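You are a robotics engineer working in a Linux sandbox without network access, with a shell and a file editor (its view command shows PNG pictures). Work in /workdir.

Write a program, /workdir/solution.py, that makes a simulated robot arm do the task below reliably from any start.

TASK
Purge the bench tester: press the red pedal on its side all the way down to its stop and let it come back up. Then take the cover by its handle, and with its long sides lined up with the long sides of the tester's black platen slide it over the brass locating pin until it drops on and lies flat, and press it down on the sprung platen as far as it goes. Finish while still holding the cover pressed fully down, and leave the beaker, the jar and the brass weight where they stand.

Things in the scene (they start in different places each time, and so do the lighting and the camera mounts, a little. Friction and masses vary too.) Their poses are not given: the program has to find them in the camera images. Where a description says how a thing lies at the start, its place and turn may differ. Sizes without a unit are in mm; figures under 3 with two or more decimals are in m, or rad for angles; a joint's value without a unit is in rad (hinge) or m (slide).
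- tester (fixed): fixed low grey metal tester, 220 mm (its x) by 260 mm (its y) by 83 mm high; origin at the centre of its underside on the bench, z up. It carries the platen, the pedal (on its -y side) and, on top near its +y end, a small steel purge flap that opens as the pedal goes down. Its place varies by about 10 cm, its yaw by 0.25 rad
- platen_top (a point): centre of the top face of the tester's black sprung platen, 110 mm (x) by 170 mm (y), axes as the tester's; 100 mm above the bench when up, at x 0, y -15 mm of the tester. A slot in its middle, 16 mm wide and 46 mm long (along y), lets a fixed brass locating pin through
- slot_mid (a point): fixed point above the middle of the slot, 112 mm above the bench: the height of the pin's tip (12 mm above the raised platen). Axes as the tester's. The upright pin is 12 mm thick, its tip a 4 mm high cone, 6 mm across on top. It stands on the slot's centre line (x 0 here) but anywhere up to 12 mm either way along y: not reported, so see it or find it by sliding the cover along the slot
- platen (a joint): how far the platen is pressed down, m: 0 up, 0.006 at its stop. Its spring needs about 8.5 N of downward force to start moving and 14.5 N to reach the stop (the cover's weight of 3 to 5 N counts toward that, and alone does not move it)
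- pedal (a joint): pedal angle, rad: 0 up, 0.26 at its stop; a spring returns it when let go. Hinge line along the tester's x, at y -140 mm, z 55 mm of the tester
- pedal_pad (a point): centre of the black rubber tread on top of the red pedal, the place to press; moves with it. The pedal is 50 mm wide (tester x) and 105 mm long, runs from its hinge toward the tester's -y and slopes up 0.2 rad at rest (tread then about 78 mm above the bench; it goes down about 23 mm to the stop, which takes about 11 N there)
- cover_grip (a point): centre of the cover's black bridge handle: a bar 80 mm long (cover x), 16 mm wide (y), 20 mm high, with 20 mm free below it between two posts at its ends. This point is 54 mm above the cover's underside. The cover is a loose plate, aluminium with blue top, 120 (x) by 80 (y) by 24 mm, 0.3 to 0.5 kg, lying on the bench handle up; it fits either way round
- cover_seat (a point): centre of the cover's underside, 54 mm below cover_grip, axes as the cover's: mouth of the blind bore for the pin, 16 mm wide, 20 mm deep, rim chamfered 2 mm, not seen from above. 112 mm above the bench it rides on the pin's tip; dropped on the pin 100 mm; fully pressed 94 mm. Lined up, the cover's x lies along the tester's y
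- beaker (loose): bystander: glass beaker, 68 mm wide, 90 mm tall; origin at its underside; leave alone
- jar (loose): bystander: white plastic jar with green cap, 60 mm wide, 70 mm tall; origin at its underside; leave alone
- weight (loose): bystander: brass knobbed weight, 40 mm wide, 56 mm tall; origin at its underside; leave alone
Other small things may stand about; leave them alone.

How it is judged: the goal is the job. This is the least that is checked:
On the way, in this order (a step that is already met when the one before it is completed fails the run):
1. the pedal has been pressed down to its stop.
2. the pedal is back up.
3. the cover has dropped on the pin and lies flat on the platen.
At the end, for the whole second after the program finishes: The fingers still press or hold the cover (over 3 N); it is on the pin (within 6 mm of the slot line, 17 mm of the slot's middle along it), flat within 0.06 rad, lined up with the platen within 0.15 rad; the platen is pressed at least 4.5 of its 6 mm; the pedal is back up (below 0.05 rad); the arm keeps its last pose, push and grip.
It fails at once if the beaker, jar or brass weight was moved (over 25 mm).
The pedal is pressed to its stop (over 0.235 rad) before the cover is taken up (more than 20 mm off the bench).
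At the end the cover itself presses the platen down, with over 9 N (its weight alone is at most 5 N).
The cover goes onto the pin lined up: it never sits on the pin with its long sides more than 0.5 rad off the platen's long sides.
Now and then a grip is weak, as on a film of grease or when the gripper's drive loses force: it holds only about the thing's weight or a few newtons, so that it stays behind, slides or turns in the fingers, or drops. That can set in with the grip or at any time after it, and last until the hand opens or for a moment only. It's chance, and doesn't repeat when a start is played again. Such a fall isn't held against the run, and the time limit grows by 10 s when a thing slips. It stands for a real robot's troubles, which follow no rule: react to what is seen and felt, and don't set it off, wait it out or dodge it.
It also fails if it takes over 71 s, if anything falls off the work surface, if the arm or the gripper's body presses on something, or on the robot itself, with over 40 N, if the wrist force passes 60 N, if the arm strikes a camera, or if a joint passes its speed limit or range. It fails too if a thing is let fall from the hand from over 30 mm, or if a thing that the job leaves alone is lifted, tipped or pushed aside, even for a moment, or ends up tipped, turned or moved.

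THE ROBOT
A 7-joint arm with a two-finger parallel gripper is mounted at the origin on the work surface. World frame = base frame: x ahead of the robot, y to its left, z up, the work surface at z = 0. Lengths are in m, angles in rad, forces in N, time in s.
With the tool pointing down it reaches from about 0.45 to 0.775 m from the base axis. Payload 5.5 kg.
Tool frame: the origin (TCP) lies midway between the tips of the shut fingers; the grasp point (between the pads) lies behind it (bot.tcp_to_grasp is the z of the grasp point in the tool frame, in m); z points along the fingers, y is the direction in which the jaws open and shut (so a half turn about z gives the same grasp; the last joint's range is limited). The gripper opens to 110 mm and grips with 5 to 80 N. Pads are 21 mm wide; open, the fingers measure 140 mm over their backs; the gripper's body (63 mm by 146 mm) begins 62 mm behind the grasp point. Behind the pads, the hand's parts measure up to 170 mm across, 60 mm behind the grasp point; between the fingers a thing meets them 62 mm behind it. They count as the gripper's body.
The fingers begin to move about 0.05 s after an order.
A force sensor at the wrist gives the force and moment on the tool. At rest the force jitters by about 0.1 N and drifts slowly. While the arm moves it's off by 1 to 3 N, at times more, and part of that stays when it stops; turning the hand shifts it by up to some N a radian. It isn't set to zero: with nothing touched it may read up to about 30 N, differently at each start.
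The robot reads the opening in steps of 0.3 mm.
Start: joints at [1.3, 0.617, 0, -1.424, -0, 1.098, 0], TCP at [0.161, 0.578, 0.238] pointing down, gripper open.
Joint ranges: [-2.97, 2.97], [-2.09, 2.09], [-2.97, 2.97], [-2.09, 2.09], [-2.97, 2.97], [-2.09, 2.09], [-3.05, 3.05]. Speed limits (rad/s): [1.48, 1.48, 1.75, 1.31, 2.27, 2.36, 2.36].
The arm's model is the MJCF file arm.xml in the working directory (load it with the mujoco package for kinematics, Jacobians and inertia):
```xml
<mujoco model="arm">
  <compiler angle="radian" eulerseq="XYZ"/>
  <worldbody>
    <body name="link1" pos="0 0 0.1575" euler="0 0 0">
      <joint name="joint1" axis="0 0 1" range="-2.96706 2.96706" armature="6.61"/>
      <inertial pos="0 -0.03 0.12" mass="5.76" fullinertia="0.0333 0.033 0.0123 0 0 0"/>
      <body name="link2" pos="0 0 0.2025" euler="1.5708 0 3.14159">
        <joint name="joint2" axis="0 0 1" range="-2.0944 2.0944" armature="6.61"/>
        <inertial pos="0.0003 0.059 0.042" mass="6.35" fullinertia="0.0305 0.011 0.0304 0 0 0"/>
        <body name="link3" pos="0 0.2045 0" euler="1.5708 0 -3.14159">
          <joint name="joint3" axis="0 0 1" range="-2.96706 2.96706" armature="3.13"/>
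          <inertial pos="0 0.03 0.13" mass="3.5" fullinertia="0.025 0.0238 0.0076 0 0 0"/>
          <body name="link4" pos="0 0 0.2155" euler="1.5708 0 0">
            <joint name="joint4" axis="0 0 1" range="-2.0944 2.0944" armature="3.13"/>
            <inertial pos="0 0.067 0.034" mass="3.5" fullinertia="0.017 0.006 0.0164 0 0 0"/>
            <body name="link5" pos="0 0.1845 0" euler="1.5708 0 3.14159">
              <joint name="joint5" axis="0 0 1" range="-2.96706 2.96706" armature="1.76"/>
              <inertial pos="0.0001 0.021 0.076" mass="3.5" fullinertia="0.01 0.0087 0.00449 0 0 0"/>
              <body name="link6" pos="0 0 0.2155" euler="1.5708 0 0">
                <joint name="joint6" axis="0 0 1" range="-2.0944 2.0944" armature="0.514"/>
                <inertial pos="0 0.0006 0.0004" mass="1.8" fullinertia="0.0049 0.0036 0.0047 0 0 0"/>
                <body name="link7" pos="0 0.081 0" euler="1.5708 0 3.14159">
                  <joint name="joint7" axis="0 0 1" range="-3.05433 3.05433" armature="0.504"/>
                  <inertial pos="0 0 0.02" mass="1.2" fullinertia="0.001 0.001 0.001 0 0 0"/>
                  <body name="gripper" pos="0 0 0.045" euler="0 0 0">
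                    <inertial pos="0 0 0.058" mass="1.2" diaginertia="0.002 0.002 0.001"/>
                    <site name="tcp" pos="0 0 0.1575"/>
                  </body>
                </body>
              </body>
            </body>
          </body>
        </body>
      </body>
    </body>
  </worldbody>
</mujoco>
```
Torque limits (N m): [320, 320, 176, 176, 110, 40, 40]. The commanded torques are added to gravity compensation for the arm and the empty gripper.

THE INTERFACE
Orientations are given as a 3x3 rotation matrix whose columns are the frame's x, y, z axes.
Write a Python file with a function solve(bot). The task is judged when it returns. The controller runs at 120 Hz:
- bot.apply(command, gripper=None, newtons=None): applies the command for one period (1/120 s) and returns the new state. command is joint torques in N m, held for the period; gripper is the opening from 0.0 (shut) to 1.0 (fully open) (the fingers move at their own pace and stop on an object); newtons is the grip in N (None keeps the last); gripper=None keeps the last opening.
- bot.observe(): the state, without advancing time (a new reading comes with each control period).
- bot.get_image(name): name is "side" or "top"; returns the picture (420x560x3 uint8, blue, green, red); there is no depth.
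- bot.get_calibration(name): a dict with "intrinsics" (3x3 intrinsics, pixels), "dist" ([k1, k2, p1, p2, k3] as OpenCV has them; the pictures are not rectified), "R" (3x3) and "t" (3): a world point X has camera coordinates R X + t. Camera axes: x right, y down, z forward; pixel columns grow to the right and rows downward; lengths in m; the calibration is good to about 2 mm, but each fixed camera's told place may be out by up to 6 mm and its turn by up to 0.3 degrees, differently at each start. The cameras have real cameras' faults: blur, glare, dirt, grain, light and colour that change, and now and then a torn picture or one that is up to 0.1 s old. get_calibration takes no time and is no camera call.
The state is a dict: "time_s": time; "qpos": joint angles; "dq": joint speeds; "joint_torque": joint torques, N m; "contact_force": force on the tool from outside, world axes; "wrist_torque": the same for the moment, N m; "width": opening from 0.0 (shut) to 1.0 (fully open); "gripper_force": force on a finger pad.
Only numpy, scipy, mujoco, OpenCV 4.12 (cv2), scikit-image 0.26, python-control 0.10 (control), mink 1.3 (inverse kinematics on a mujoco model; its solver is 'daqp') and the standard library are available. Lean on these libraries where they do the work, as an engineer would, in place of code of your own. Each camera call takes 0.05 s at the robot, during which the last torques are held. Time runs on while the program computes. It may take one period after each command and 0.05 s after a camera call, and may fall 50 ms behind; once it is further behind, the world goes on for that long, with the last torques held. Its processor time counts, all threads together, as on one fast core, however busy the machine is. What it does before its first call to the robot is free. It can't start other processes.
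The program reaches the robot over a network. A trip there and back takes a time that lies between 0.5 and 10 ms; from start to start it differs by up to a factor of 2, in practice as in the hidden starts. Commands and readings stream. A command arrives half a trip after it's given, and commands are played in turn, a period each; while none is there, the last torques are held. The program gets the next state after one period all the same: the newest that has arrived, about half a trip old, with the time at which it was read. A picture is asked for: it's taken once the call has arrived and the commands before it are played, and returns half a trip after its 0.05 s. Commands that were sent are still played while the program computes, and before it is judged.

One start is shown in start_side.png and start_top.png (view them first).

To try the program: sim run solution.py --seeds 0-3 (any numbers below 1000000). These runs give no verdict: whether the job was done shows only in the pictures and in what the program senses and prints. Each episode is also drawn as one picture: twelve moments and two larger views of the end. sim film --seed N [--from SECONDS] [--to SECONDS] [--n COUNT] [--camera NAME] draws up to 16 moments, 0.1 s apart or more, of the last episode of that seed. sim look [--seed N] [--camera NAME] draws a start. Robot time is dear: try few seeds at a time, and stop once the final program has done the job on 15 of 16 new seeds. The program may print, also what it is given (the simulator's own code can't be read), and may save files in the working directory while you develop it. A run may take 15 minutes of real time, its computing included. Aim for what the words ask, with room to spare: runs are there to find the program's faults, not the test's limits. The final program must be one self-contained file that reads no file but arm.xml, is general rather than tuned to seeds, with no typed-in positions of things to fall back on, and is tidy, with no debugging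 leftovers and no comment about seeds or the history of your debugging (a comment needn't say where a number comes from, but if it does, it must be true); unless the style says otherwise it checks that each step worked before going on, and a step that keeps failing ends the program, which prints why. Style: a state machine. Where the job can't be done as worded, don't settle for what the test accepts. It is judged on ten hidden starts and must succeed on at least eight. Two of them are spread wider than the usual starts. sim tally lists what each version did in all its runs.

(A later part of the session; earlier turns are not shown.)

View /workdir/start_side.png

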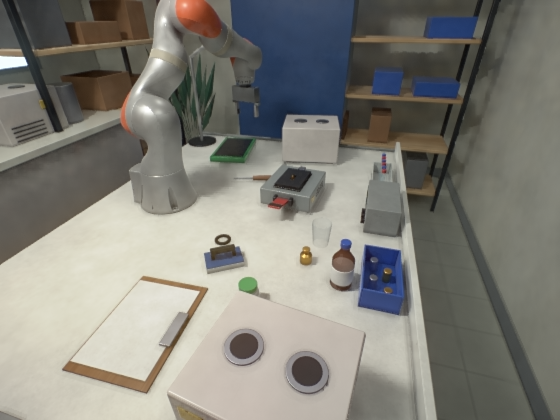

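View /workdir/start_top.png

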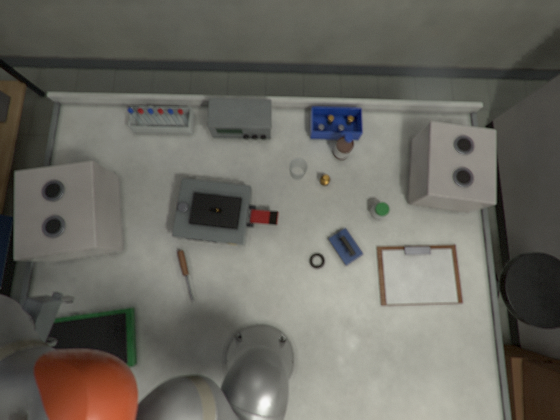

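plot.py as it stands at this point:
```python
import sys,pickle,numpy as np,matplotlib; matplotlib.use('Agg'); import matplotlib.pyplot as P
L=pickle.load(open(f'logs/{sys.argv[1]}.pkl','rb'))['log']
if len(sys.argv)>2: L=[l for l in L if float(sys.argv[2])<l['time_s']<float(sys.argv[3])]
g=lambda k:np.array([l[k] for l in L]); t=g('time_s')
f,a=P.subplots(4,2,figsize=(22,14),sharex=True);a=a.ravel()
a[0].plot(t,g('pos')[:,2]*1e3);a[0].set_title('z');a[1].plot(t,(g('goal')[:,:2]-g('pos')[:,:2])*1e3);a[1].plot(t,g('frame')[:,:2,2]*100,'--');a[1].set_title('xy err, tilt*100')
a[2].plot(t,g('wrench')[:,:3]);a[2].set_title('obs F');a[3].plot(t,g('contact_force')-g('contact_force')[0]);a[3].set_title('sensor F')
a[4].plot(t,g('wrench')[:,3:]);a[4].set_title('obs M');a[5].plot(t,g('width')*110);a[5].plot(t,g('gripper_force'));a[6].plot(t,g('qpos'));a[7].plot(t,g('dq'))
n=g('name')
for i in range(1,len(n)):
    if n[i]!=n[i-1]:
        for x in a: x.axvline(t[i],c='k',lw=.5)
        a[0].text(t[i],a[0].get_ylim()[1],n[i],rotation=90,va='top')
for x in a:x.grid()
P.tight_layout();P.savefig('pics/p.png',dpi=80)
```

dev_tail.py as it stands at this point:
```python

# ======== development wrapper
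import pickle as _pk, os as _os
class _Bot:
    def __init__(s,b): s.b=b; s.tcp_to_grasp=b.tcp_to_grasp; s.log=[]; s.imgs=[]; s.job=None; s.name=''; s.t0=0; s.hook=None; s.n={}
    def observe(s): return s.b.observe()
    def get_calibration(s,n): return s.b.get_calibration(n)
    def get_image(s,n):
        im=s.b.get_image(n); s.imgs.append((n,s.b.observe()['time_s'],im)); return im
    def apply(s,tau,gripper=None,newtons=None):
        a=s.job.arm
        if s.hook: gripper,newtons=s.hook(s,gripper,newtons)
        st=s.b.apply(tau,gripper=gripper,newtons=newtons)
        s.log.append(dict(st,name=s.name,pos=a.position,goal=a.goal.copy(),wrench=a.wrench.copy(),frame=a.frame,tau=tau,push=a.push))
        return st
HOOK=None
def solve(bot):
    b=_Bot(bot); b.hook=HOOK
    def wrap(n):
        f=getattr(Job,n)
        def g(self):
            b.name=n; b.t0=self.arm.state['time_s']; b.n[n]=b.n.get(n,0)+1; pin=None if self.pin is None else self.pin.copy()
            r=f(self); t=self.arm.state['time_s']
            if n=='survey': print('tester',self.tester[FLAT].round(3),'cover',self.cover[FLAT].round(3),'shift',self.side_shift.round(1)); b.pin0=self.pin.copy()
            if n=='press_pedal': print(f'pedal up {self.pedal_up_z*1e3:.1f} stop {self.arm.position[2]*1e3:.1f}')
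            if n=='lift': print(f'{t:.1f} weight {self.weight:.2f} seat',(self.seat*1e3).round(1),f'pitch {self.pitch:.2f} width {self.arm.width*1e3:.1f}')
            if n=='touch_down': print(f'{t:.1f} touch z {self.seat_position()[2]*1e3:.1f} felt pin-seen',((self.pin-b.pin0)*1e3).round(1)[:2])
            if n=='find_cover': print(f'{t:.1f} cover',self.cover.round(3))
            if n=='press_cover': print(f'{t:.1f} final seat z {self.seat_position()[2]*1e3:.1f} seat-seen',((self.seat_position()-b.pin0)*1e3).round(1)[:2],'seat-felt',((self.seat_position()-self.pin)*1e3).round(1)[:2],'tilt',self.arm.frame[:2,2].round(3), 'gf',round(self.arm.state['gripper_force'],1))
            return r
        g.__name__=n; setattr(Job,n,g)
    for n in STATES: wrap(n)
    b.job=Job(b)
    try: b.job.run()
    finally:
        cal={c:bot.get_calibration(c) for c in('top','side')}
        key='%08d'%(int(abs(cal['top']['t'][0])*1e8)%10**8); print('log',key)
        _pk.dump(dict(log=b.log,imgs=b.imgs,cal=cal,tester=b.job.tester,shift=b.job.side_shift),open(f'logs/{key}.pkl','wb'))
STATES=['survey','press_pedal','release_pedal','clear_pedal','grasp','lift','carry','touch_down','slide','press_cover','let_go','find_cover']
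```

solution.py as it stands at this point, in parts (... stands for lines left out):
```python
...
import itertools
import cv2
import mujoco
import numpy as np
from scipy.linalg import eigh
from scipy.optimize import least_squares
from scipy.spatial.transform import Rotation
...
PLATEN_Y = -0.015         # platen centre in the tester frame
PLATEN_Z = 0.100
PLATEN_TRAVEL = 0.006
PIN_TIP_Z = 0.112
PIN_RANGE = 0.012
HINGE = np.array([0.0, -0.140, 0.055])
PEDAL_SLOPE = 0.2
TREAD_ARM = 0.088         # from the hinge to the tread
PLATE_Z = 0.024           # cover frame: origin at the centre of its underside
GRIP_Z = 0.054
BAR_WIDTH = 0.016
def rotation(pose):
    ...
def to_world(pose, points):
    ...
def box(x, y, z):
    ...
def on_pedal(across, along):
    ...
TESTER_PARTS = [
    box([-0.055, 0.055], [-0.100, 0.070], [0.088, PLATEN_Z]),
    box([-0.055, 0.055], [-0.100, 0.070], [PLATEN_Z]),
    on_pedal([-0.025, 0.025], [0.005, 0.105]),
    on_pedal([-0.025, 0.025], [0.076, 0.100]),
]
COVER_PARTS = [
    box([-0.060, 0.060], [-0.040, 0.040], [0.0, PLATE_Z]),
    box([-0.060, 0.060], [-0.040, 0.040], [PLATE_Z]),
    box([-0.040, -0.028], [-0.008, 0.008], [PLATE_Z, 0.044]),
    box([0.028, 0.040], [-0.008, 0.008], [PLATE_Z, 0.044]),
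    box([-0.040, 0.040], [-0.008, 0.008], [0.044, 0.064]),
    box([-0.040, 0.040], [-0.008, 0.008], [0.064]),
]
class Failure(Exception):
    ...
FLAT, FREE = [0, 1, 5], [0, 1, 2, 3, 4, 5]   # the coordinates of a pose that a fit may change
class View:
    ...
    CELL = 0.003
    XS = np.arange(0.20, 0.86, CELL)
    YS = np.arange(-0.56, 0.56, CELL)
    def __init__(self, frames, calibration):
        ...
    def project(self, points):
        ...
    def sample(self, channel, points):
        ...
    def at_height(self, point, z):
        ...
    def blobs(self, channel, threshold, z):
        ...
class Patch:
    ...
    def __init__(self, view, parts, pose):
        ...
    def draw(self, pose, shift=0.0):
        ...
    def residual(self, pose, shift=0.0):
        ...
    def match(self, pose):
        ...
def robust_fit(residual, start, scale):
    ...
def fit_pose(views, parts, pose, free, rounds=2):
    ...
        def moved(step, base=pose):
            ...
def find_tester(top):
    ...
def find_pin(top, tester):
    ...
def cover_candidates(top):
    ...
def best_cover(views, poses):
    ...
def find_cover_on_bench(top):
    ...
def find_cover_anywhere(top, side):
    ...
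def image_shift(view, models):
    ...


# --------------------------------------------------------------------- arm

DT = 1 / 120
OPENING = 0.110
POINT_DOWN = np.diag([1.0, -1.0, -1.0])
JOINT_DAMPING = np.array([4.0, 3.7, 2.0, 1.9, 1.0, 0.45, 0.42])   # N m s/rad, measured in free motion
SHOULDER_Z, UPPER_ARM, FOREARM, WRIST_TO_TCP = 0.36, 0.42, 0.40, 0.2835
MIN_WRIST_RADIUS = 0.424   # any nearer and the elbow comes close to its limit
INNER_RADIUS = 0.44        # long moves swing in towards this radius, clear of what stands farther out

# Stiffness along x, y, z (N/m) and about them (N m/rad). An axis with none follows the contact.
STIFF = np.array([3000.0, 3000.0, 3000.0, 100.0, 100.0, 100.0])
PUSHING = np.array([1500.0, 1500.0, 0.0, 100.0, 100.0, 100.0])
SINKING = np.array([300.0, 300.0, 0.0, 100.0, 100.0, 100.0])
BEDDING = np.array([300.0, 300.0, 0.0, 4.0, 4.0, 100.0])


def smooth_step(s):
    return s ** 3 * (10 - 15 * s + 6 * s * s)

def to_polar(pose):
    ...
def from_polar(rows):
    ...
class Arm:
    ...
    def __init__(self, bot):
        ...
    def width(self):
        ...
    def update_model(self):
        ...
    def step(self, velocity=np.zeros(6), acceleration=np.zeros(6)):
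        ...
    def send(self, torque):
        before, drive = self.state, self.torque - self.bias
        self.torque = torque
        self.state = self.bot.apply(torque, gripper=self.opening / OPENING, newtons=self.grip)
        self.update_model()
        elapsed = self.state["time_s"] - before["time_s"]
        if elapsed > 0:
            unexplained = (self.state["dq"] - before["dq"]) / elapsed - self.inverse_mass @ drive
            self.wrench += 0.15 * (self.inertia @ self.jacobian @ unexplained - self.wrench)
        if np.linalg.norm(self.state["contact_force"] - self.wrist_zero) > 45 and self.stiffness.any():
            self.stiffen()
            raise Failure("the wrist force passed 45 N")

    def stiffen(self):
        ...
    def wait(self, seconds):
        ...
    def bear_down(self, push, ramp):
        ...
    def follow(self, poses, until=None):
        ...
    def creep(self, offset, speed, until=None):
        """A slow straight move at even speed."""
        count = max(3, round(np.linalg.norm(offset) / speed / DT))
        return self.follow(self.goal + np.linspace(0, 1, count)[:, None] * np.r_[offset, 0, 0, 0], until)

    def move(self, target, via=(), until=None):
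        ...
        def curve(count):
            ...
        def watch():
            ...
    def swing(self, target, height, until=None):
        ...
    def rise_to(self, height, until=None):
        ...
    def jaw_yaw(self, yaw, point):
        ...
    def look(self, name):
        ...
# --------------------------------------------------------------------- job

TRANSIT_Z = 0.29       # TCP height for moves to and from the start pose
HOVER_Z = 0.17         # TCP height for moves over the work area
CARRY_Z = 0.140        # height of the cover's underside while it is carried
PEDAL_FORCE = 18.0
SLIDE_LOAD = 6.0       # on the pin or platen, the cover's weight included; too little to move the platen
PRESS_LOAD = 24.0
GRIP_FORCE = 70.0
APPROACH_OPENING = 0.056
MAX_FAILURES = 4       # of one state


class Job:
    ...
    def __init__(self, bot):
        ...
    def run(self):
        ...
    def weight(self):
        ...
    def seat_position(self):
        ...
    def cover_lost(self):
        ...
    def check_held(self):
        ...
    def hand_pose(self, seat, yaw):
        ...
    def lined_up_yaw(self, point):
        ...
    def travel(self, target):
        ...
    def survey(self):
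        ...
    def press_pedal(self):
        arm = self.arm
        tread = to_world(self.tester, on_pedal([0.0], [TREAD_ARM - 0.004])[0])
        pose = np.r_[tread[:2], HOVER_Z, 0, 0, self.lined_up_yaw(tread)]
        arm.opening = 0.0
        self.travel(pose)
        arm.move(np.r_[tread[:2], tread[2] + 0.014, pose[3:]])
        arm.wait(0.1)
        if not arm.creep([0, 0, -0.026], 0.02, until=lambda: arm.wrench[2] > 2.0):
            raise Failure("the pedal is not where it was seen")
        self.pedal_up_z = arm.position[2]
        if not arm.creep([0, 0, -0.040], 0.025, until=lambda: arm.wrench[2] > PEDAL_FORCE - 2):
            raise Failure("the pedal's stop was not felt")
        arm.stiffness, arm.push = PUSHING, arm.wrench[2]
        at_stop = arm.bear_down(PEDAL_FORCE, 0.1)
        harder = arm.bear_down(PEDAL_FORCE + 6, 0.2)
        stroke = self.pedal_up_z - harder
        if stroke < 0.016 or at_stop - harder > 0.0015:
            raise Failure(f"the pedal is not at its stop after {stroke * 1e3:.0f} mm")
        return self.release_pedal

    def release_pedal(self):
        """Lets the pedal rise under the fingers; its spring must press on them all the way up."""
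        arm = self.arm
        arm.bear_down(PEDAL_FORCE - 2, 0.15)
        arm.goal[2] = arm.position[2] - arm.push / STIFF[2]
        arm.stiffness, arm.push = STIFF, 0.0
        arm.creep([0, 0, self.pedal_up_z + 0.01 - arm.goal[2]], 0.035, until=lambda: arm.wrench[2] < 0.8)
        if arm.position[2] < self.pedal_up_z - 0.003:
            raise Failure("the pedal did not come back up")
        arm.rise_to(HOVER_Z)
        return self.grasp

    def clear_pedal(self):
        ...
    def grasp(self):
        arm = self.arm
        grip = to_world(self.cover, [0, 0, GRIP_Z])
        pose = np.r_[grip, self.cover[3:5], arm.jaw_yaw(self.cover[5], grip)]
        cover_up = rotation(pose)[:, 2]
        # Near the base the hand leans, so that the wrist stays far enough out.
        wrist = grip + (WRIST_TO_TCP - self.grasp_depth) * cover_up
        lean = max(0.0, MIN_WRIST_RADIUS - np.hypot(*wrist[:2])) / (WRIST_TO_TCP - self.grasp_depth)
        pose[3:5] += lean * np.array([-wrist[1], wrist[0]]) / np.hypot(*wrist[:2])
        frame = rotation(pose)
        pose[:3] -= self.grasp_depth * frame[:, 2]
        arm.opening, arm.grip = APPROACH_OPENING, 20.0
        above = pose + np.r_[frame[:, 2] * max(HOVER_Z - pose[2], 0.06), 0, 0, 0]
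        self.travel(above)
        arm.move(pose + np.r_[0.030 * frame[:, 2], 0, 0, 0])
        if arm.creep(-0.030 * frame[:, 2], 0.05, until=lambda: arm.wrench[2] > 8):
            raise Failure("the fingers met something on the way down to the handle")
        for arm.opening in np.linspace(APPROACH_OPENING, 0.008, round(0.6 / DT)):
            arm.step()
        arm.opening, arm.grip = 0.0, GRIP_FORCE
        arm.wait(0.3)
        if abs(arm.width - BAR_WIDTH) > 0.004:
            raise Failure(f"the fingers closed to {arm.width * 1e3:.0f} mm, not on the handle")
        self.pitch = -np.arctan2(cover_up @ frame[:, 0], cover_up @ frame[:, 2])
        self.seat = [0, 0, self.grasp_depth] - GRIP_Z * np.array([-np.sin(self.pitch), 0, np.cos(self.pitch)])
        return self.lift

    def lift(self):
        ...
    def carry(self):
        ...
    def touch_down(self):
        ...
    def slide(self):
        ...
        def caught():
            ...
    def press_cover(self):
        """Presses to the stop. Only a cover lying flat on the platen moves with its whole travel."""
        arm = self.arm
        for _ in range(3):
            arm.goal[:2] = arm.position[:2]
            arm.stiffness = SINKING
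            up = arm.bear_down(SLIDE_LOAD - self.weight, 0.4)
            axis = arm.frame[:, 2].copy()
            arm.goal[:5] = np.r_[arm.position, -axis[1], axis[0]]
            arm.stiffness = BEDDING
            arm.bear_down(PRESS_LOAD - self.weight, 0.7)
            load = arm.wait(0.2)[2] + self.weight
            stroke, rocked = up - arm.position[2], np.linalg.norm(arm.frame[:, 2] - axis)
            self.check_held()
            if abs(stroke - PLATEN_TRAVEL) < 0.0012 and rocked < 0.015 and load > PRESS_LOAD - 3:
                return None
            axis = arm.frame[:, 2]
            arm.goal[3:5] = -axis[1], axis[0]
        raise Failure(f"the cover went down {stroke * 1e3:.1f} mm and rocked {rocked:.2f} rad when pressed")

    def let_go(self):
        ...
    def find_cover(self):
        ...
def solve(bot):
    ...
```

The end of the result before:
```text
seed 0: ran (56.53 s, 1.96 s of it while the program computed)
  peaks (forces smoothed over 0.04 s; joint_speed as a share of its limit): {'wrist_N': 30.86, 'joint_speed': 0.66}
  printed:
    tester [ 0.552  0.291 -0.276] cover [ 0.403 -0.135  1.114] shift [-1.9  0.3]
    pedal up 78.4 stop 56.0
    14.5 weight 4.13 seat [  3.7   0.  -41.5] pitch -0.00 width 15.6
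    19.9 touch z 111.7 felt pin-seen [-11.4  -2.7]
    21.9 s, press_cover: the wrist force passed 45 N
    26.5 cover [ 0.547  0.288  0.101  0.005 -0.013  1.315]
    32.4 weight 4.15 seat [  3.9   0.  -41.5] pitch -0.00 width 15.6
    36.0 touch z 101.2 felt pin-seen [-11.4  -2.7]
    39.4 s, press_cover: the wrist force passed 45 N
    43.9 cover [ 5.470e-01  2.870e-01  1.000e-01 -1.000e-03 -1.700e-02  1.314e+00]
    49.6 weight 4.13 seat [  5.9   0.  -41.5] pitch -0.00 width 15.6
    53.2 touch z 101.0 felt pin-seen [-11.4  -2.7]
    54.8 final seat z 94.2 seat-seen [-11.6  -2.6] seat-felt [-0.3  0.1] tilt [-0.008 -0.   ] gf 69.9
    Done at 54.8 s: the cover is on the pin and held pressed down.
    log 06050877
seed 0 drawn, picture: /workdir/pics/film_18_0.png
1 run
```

```bash
cd /workdir; python plot.py 06050877 0 24; cp pics/p.png pics/p0.png; python plot.py 06050877 18.5 22.6
```

View /workdir/pics/p0.png

View /workdir/pics/p.png

View /workdir/pics/film_18_0.png

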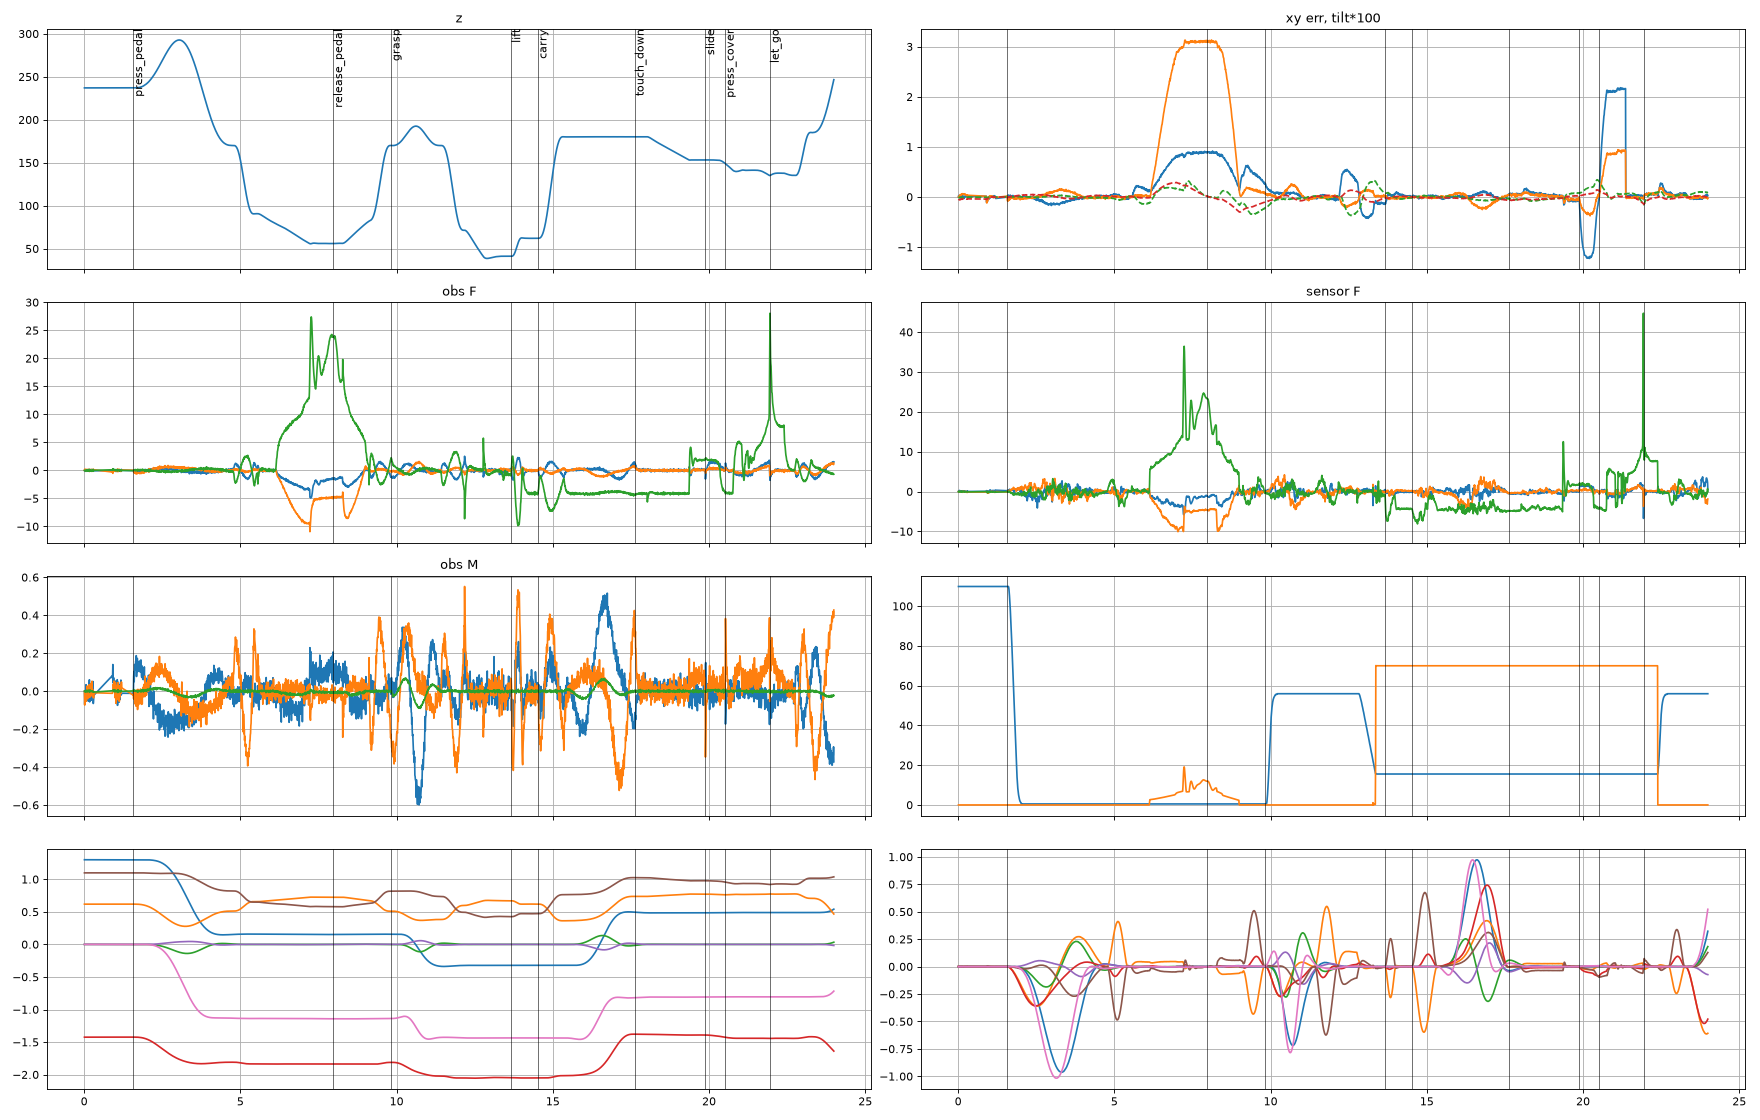

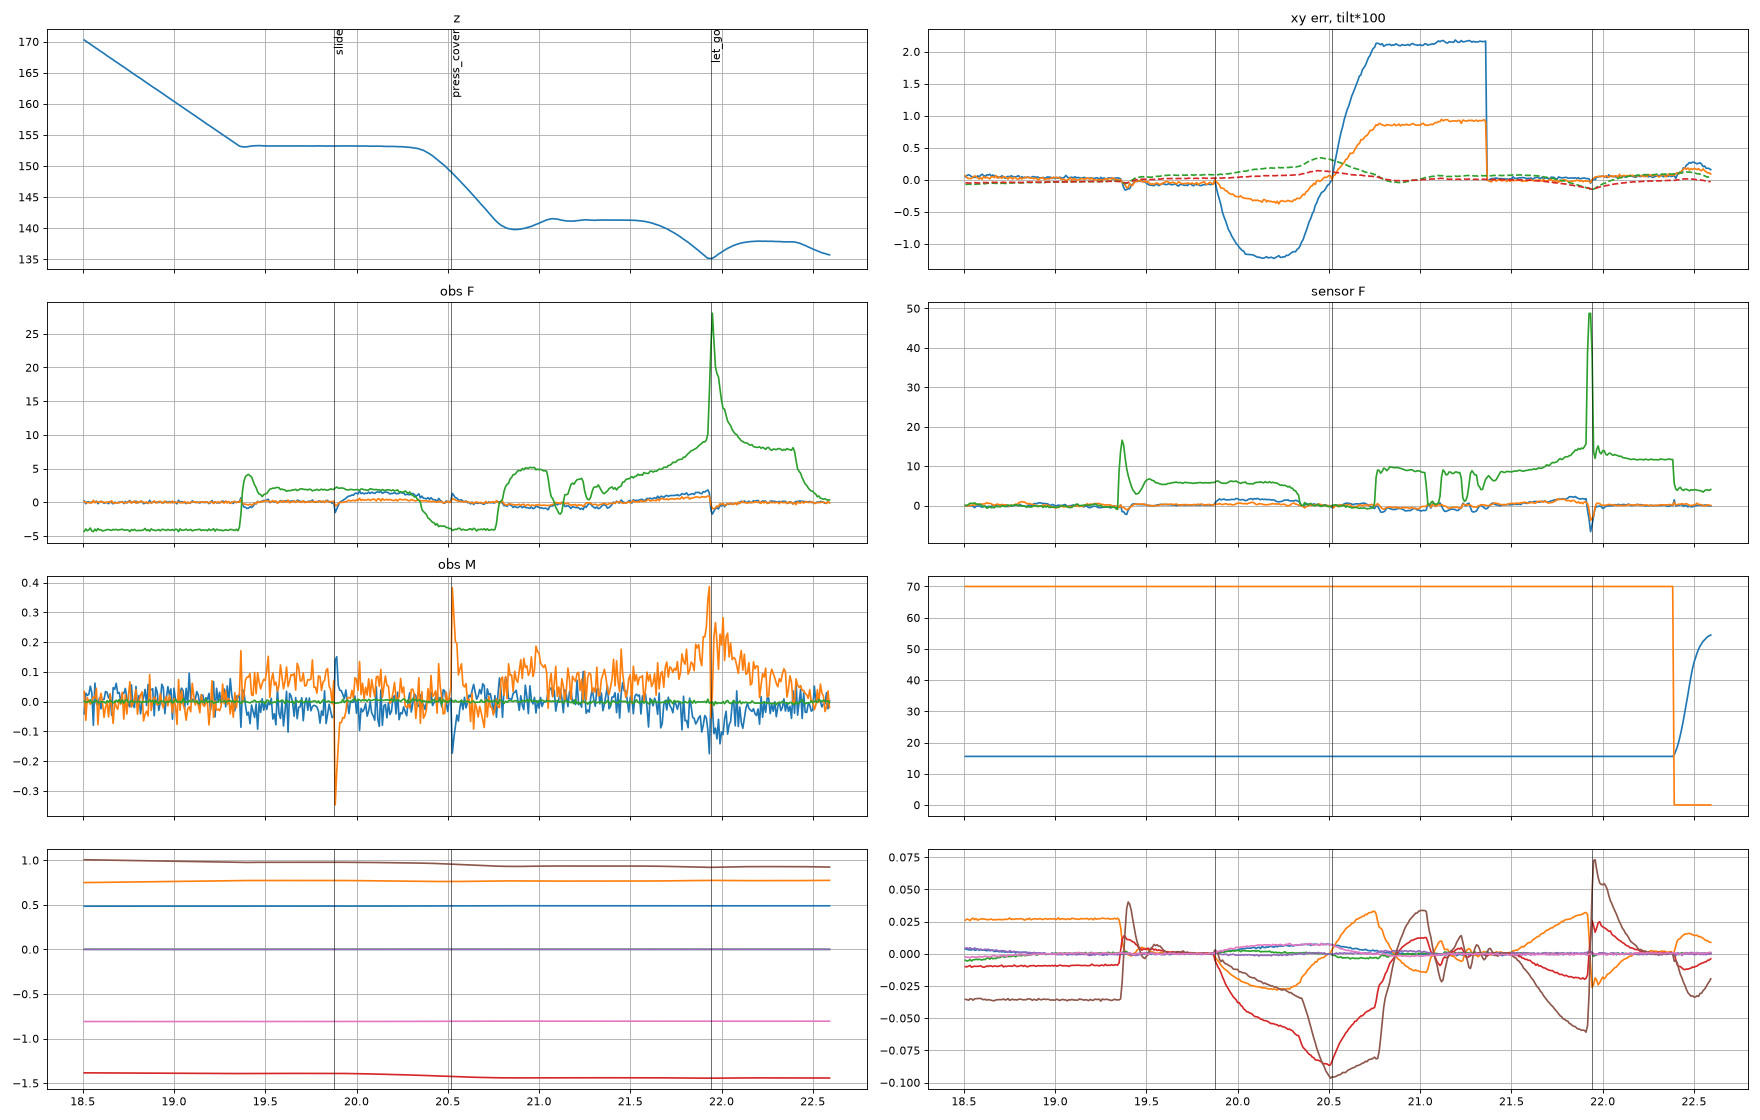

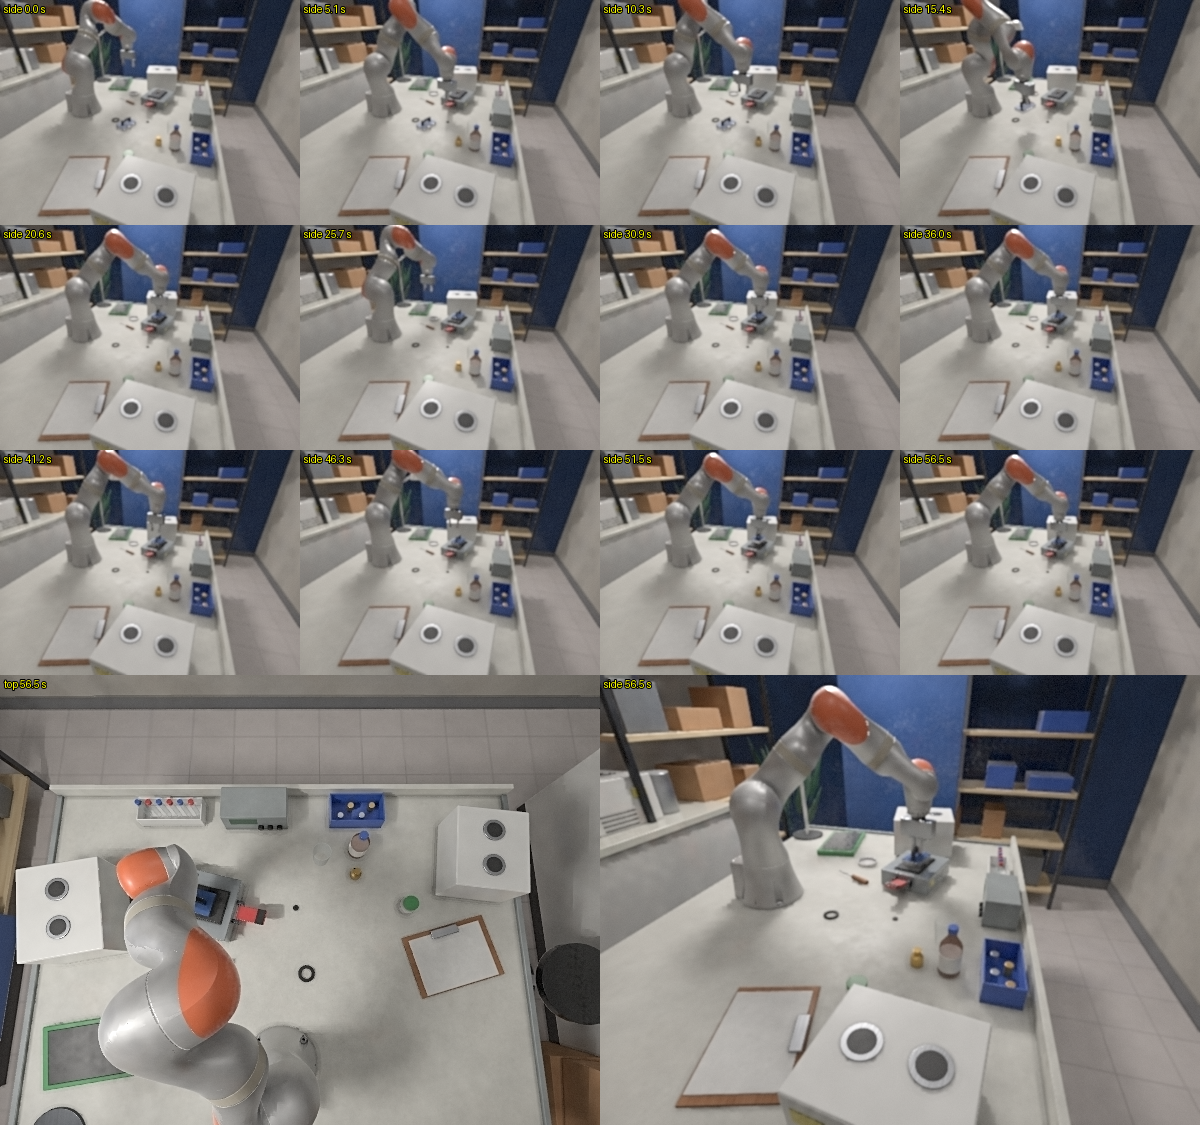

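```bash
cd /workdir; cat > dl.py <<'E'
import sys,pickle,numpy as np,mujoco
L=pickle.load(open(f'logs/{sys.argv[1]}.pkl','rb'))['log']; g=lambda k:np.array([l[k] for l in L])
m=mujoco.MjModel.from_xml_path('arm.xml'); d=mujoco.MjData(m); G=[]
for l in L:
    d.qpos[:]=l['qpos']; mujoco.mj_forward(m,d); G.append(d.qfrc_bias.copy())
r=g('joint_torque')-np.array(G); tau=g('tau')
for k in range(4): e=(r[k:]-tau[:len(tau)-k])[200:]; print(k,e.mean(0).round(3),e.std(0).round(3))
E
python dl.py 06050877
```

```text
0 [ 0.045 -0.064 -0.004 -0.001  0.001  0.001  0.004] [1.565 1.54  0.343 0.517 0.088 0.107 0.148]
1 [ 0.046 -0.062 -0.004 -0.002  0.001  0.001  0.004] [1.624 1.748 0.372 0.58  0.103 0.127 0.154]
2 [ 0.047 -0.06  -0.004 -0.003  0.001  0.001  0.004] [1.688 2.044 0.407 0.657 0.118 0.149 0.16 ]
3 [ 0.049 -0.059 -0.003 -0.004  0.001  0.001  0.004] [1.758 2.389 0.449 0.746 0.133 0.171 0.168]
```

```bash
cd /workdir; cat > dl.py <<'E'
import sys,pickle,numpy as np,mujoco
from scipy.ndimage import gaussian_filter1d as gf
L=pickle.load(open(f'logs/{sys.argv[1]}.pkl','rb'))['log']; g=lambda k:np.array([l[k] for l in L]); t=g('time_s')
m=mujoco.MjModel.from_xml_path('arm.xml'); m.opt.gravity[:]=0; d=mujoco.MjData(m); G=[]
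dq=gf(g('dq'),3,axis=0); dd=np.gradient(dq,1/120,axis=0); tau=gf(g('tau'),3,axis=0)
for l,v,a in zip(L,dq,dd):
    d.qpos[:]=l['qpos'];d.qvel[:]=v;d.qacc[:]=a; mujoco.mj_inverse(m,d); G.append(d.qfrc_inverse.copy())
G=np.array(G); ok=((t>2)&(t<5.5))|((t>9.5)&(t<12.5))
for j in range(7):
    A=np.c_[G[:,j],np.gradient(G[:,j]),dq[:,j],dd[:,j],np.tanh(dq[:,j]/.01)][ok]; x=np.linalg.lstsq(A,tau[ok,j],rcond=None)[0]; print(j,x.round(3),(A@x-tau[ok,j]).std().round(3))
E
python dl.py 06050877
```

```text
0 [ 1.006e+00 -4.890e-01  4.135e+00 -1.100e-01 -1.000e-03] 0.022
1 [ 1.001e+00 -4.830e-01  4.052e+00 -6.100e-02 -2.000e-03] 0.025
2 [ 1.009e+00 -5.120e-01  1.917e+00 -6.600e-02  1.000e-03] 0.011
3 [ 1.006 -0.518  1.937 -0.061  0.009] 0.014
4 [ 1.025 -0.434  1.095 -0.061 -0.   ] 0.005
5 [ 1.028 -0.498  0.455 -0.02  -0.   ] 0.002
6 [ 1.523 -0.492  0.426 -0.269 -0.   ] 0.001
```

```bash
cd /workdir; cat > ed.py <<'E'
def edit(*pairs):
    s=open('solution.py').read()
    for a,b in pairs:
        assert s.count(a)==1,(s.count(a),a)
        s=s.replace(a,b)
    open('solution.py','w').write(s)
    open('dev.py','w').write(s+open('dev_tail.py').read())
E
python - <<'E'
from ed import edit
edit(
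("[4.0, 3.7, 2.0, 1.9, 1.0, 0.45, 0.42]","[4.1, 4.0, 1.9, 1.9, 1.1, 0.45, 0.43]"),
("before, drive = self.state, self.torque - self.bias\n","before, drive = self.state, (self.torque + torque) / 2 - self.bias   # commands arrive a little late\n"),
("SINKING = np.array","""YIELDING = np.array([700.0, 700.0, 3000.0, 100.0, 100.0, 100.0])
CENTRING = np.array([30.0, 30.0, 3000.0, 100.0, 100.0, 100.0])
SINKING = np.array"""),
('''        count = max(3, round(np.linalg.norm(offset) / speed / DT))
        return self.follow(self.goal + np.linspace(0, 1, count)[:, None] * np.r_[offset, 0, 0, 0], until)
''','''        ramp = 12
        ticks = np.arange(round(np.linalg.norm(offset) / speed / DT) + ramp)
        done = np.cumsum(np.minimum(np.minimum(ticks, ticks[::-1]), ramp))
        return self.follow(self.goal + np.outer(done / done[-1], np.r_[offset, 0, 0, 0]), until)
'''),
('''        if not arm.creep([0, 0, -0.040], 0.025, until=lambda: arm.wrench[2] > PEDAL_FORCE - 2):
            raise Failure("the pedal's stop was not felt")
        arm.stiffness, arm.push = PUSHING, arm.wrench[2]
''','''        arm.stiffness = YIELDING
        if not arm.creep([0, 0, -0.040], 0.016, until=lambda: arm.wrench[2] > PEDAL_FORCE - 2):
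            raise Failure("the pedal's stop was not felt")
        arm.stiffness, arm.push = SINKING, PEDAL_FORCE - 2
'''),
('''        arm.goal[2] = arm.position[2] - arm.push / STIFF[2]
        arm.stiffness, arm.push = STIFF, 0.0
''','''        arm.goal[2] = arm.position[2] - arm.push / YIELDING[2]
        arm.stiffness, arm.push = YIELDING, 0.0
'''),
('''            raise Failure("the pedal did not come back up")
''','''            raise Failure("the pedal did not come back up")
        arm.stiffen()
'''),
('''        for arm.opening in np.linspace(APPROACH_OPENING, 0.008, round(0.6 / DT)):
            arm.step()
        arm.opening, arm.grip = 0.0, GRIP_FORCE
        arm.wait(0.3)
''','''        # The jaws close slowly and the hand floats, so it centres on the bar without dragging the cover.
        arm.wait(0.1)
        arm.stiffness = CENTRING
        for arm.opening in np.linspace(APPROACH_OPENING, BAR_WIDTH - 0.003, round(1.7 / DT)):
            arm.step()
        arm.opening, arm.grip = 0.0, GRIP_FORCE
        arm.wait(0.3)
        arm.stiffen()
'''),
('''            arm.bear_down(PRESS_LOAD - self.weight, 0.7)
''','''            arm.bear_down(PRESS_LOAD - self.weight, 2.2)
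'''),
("PRESS_LOAD = 24.0","PRESS_LOAD = 22.0"),
(" and self.stiffness.any():",":"),
)
s=open('dev_tail.py').read()
s=s.replace("            if n=='lift':","            if n=='grasp': print('hand-seen',((self.arm.position-to_world(self.cover,[0,0,.0415]))*1e3).round(1))\n            if n=='lift':")
open('dev_tail.py','w').write(s); edit()
E
sim run dev.py --seeds 1-4
```

```text
seed 1: ran (46.99 s, 1.06 s of it while the program computed)
  peaks (forces smoothed over 0.04 s; joint_speed as a share of its limit): {'wrist_N': 26.25, 'joint_speed': 0.69}
  printed:
    tester [0.657 0.21  0.231] cover [ 0.411 -0.219  1.236] shift [1.6 3. ]
    pedal up 77.2 stop 56.1
    hand-seen [ 2.  -0.4  0. ]
    18.2 s, lift: the hand carries 0.2 N, which is not the cover's weight
    25.7 cover [ 0.405 -0.217 -0.    -0.    -0.     1.24 ]
    hand-seen [ 2.  -0.4 -0. ]
    35.9 weight 4.24 seat [ -8.9   0.  -41.5] pitch -0.00 width 15.6
    41.6 touch z 112.0 felt pin-seen [ 7.  -7.4]
    45.5 final seat z 94.0 seat-seen [ 5.6 -7.2] seat-felt [-1.5  0.2] tilt [-0.001 -0.   ] gf 70.0
    Done at 45.5 s: the cover is on the pin and held pressed down.
    log 02584943
seed 2: ran (29.01 s, 0.49 s of it while the program computed)
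  peaks (forces smoothed over 0.04 s; joint_speed as a share of its limit): {'wrist_N': 25.63, 'joint_speed': 0.69}
  printed:
    tester [ 0.573  0.299 -0.2  ] cover [ 0.384 -0.354  0.451] shift [-0.1  0.8]
    pedal up 78.8 stop 56.0
    hand-seen [-0.4  0.7 -0. ]
    17.3 weight 4.69 seat [  5.2   0.  -41.5] pitch -0.00 width 15.6
    23.8 touch z 111.8 felt pin-seen [-8.  -3.1]
    27.6 final seat z 94.0 seat-seen [-7.3 -3.1] seat-felt [0.7 0. ] tilt [ 0.001 -0.   ] gf 70.0
    Done at 27.6 s: the cover is on the pin and held pressed down.
    log 07257169
seed 3: ran (27.95 s, 0.53 s of it while the program computed)
  peaks (forces smoothed over 0.04 s; joint_speed as a share of its limit): {'wrist_N': 25.82, 'joint_speed': 0.69}
  printed:
    tester [0.611 0.142 0.05 ] cover [ 0.49  -0.307  0.897] shift [1.3 1.3]
    pedal up 80.0 stop 55.7
    hand-seen [-0.6  0.5 -0. ]
    17.5 weight 4.58 seat [  3.6   0.  -41.5] pitch -0.00 width 15.6
    23.4 touch z 100.1 felt pin-seen [0. 0.]
    26.5 final seat z 93.9 seat-seen [0.9 2.6] seat-felt [0.9 2.6] tilt [ 0.001 -0.   ] gf 70.0
    Done at 26.5 s: the cover is on the pin and held pressed down.
    log 04994473
seed 4: ran (45.5 s, 1.15 s of it while the program computed)
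  peaks (forces smoothed over 0.04 s; joint_speed as a share of its limit): {'wrist_N': 26.18, 'joint_speed': 0.68}
  printed:
    tester [ 0.631  0.302 -0.208] cover [ 0.635 -0.162  2.545] shift [0.6 1. ]
    pedal up 79.5 stop 55.9
    hand-seen [ 0.4  0.8 -0. ]
    18.0 s, lift: the hand carries 1.2 N, which is not the cover's weight
    24.8 cover [ 0.634 -0.163 -0.    -0.    -0.     2.547]
    hand-seen [ 0.5  0.9 -0. ]
    34.4 weight 4.35 seat [ -5.5   0.  -41.5] pitch -0.00 width 15.6
    40.4 touch z 111.4 felt pin-seen [7.7 5.2]
    44.0 final seat z 93.9 seat-seen [2.9 2.4] seat-felt [-4.8 -2.8] tilt [ 0. -0.] gf 70.0
    Done at 44.0 s: the cover is on the pin and held pressed down.
    log 09631969
seed 1 drawn, picture: /workdir/pics/film_22_1.png
seed 2 drawn, picture: /workdir/pics/film_22_2.png
seed 3 drawn, picture: /workdir/pics/film_22_3.png
seed 4 drawn, picture: /workdir/pics/film_22_4.png
4 run
```

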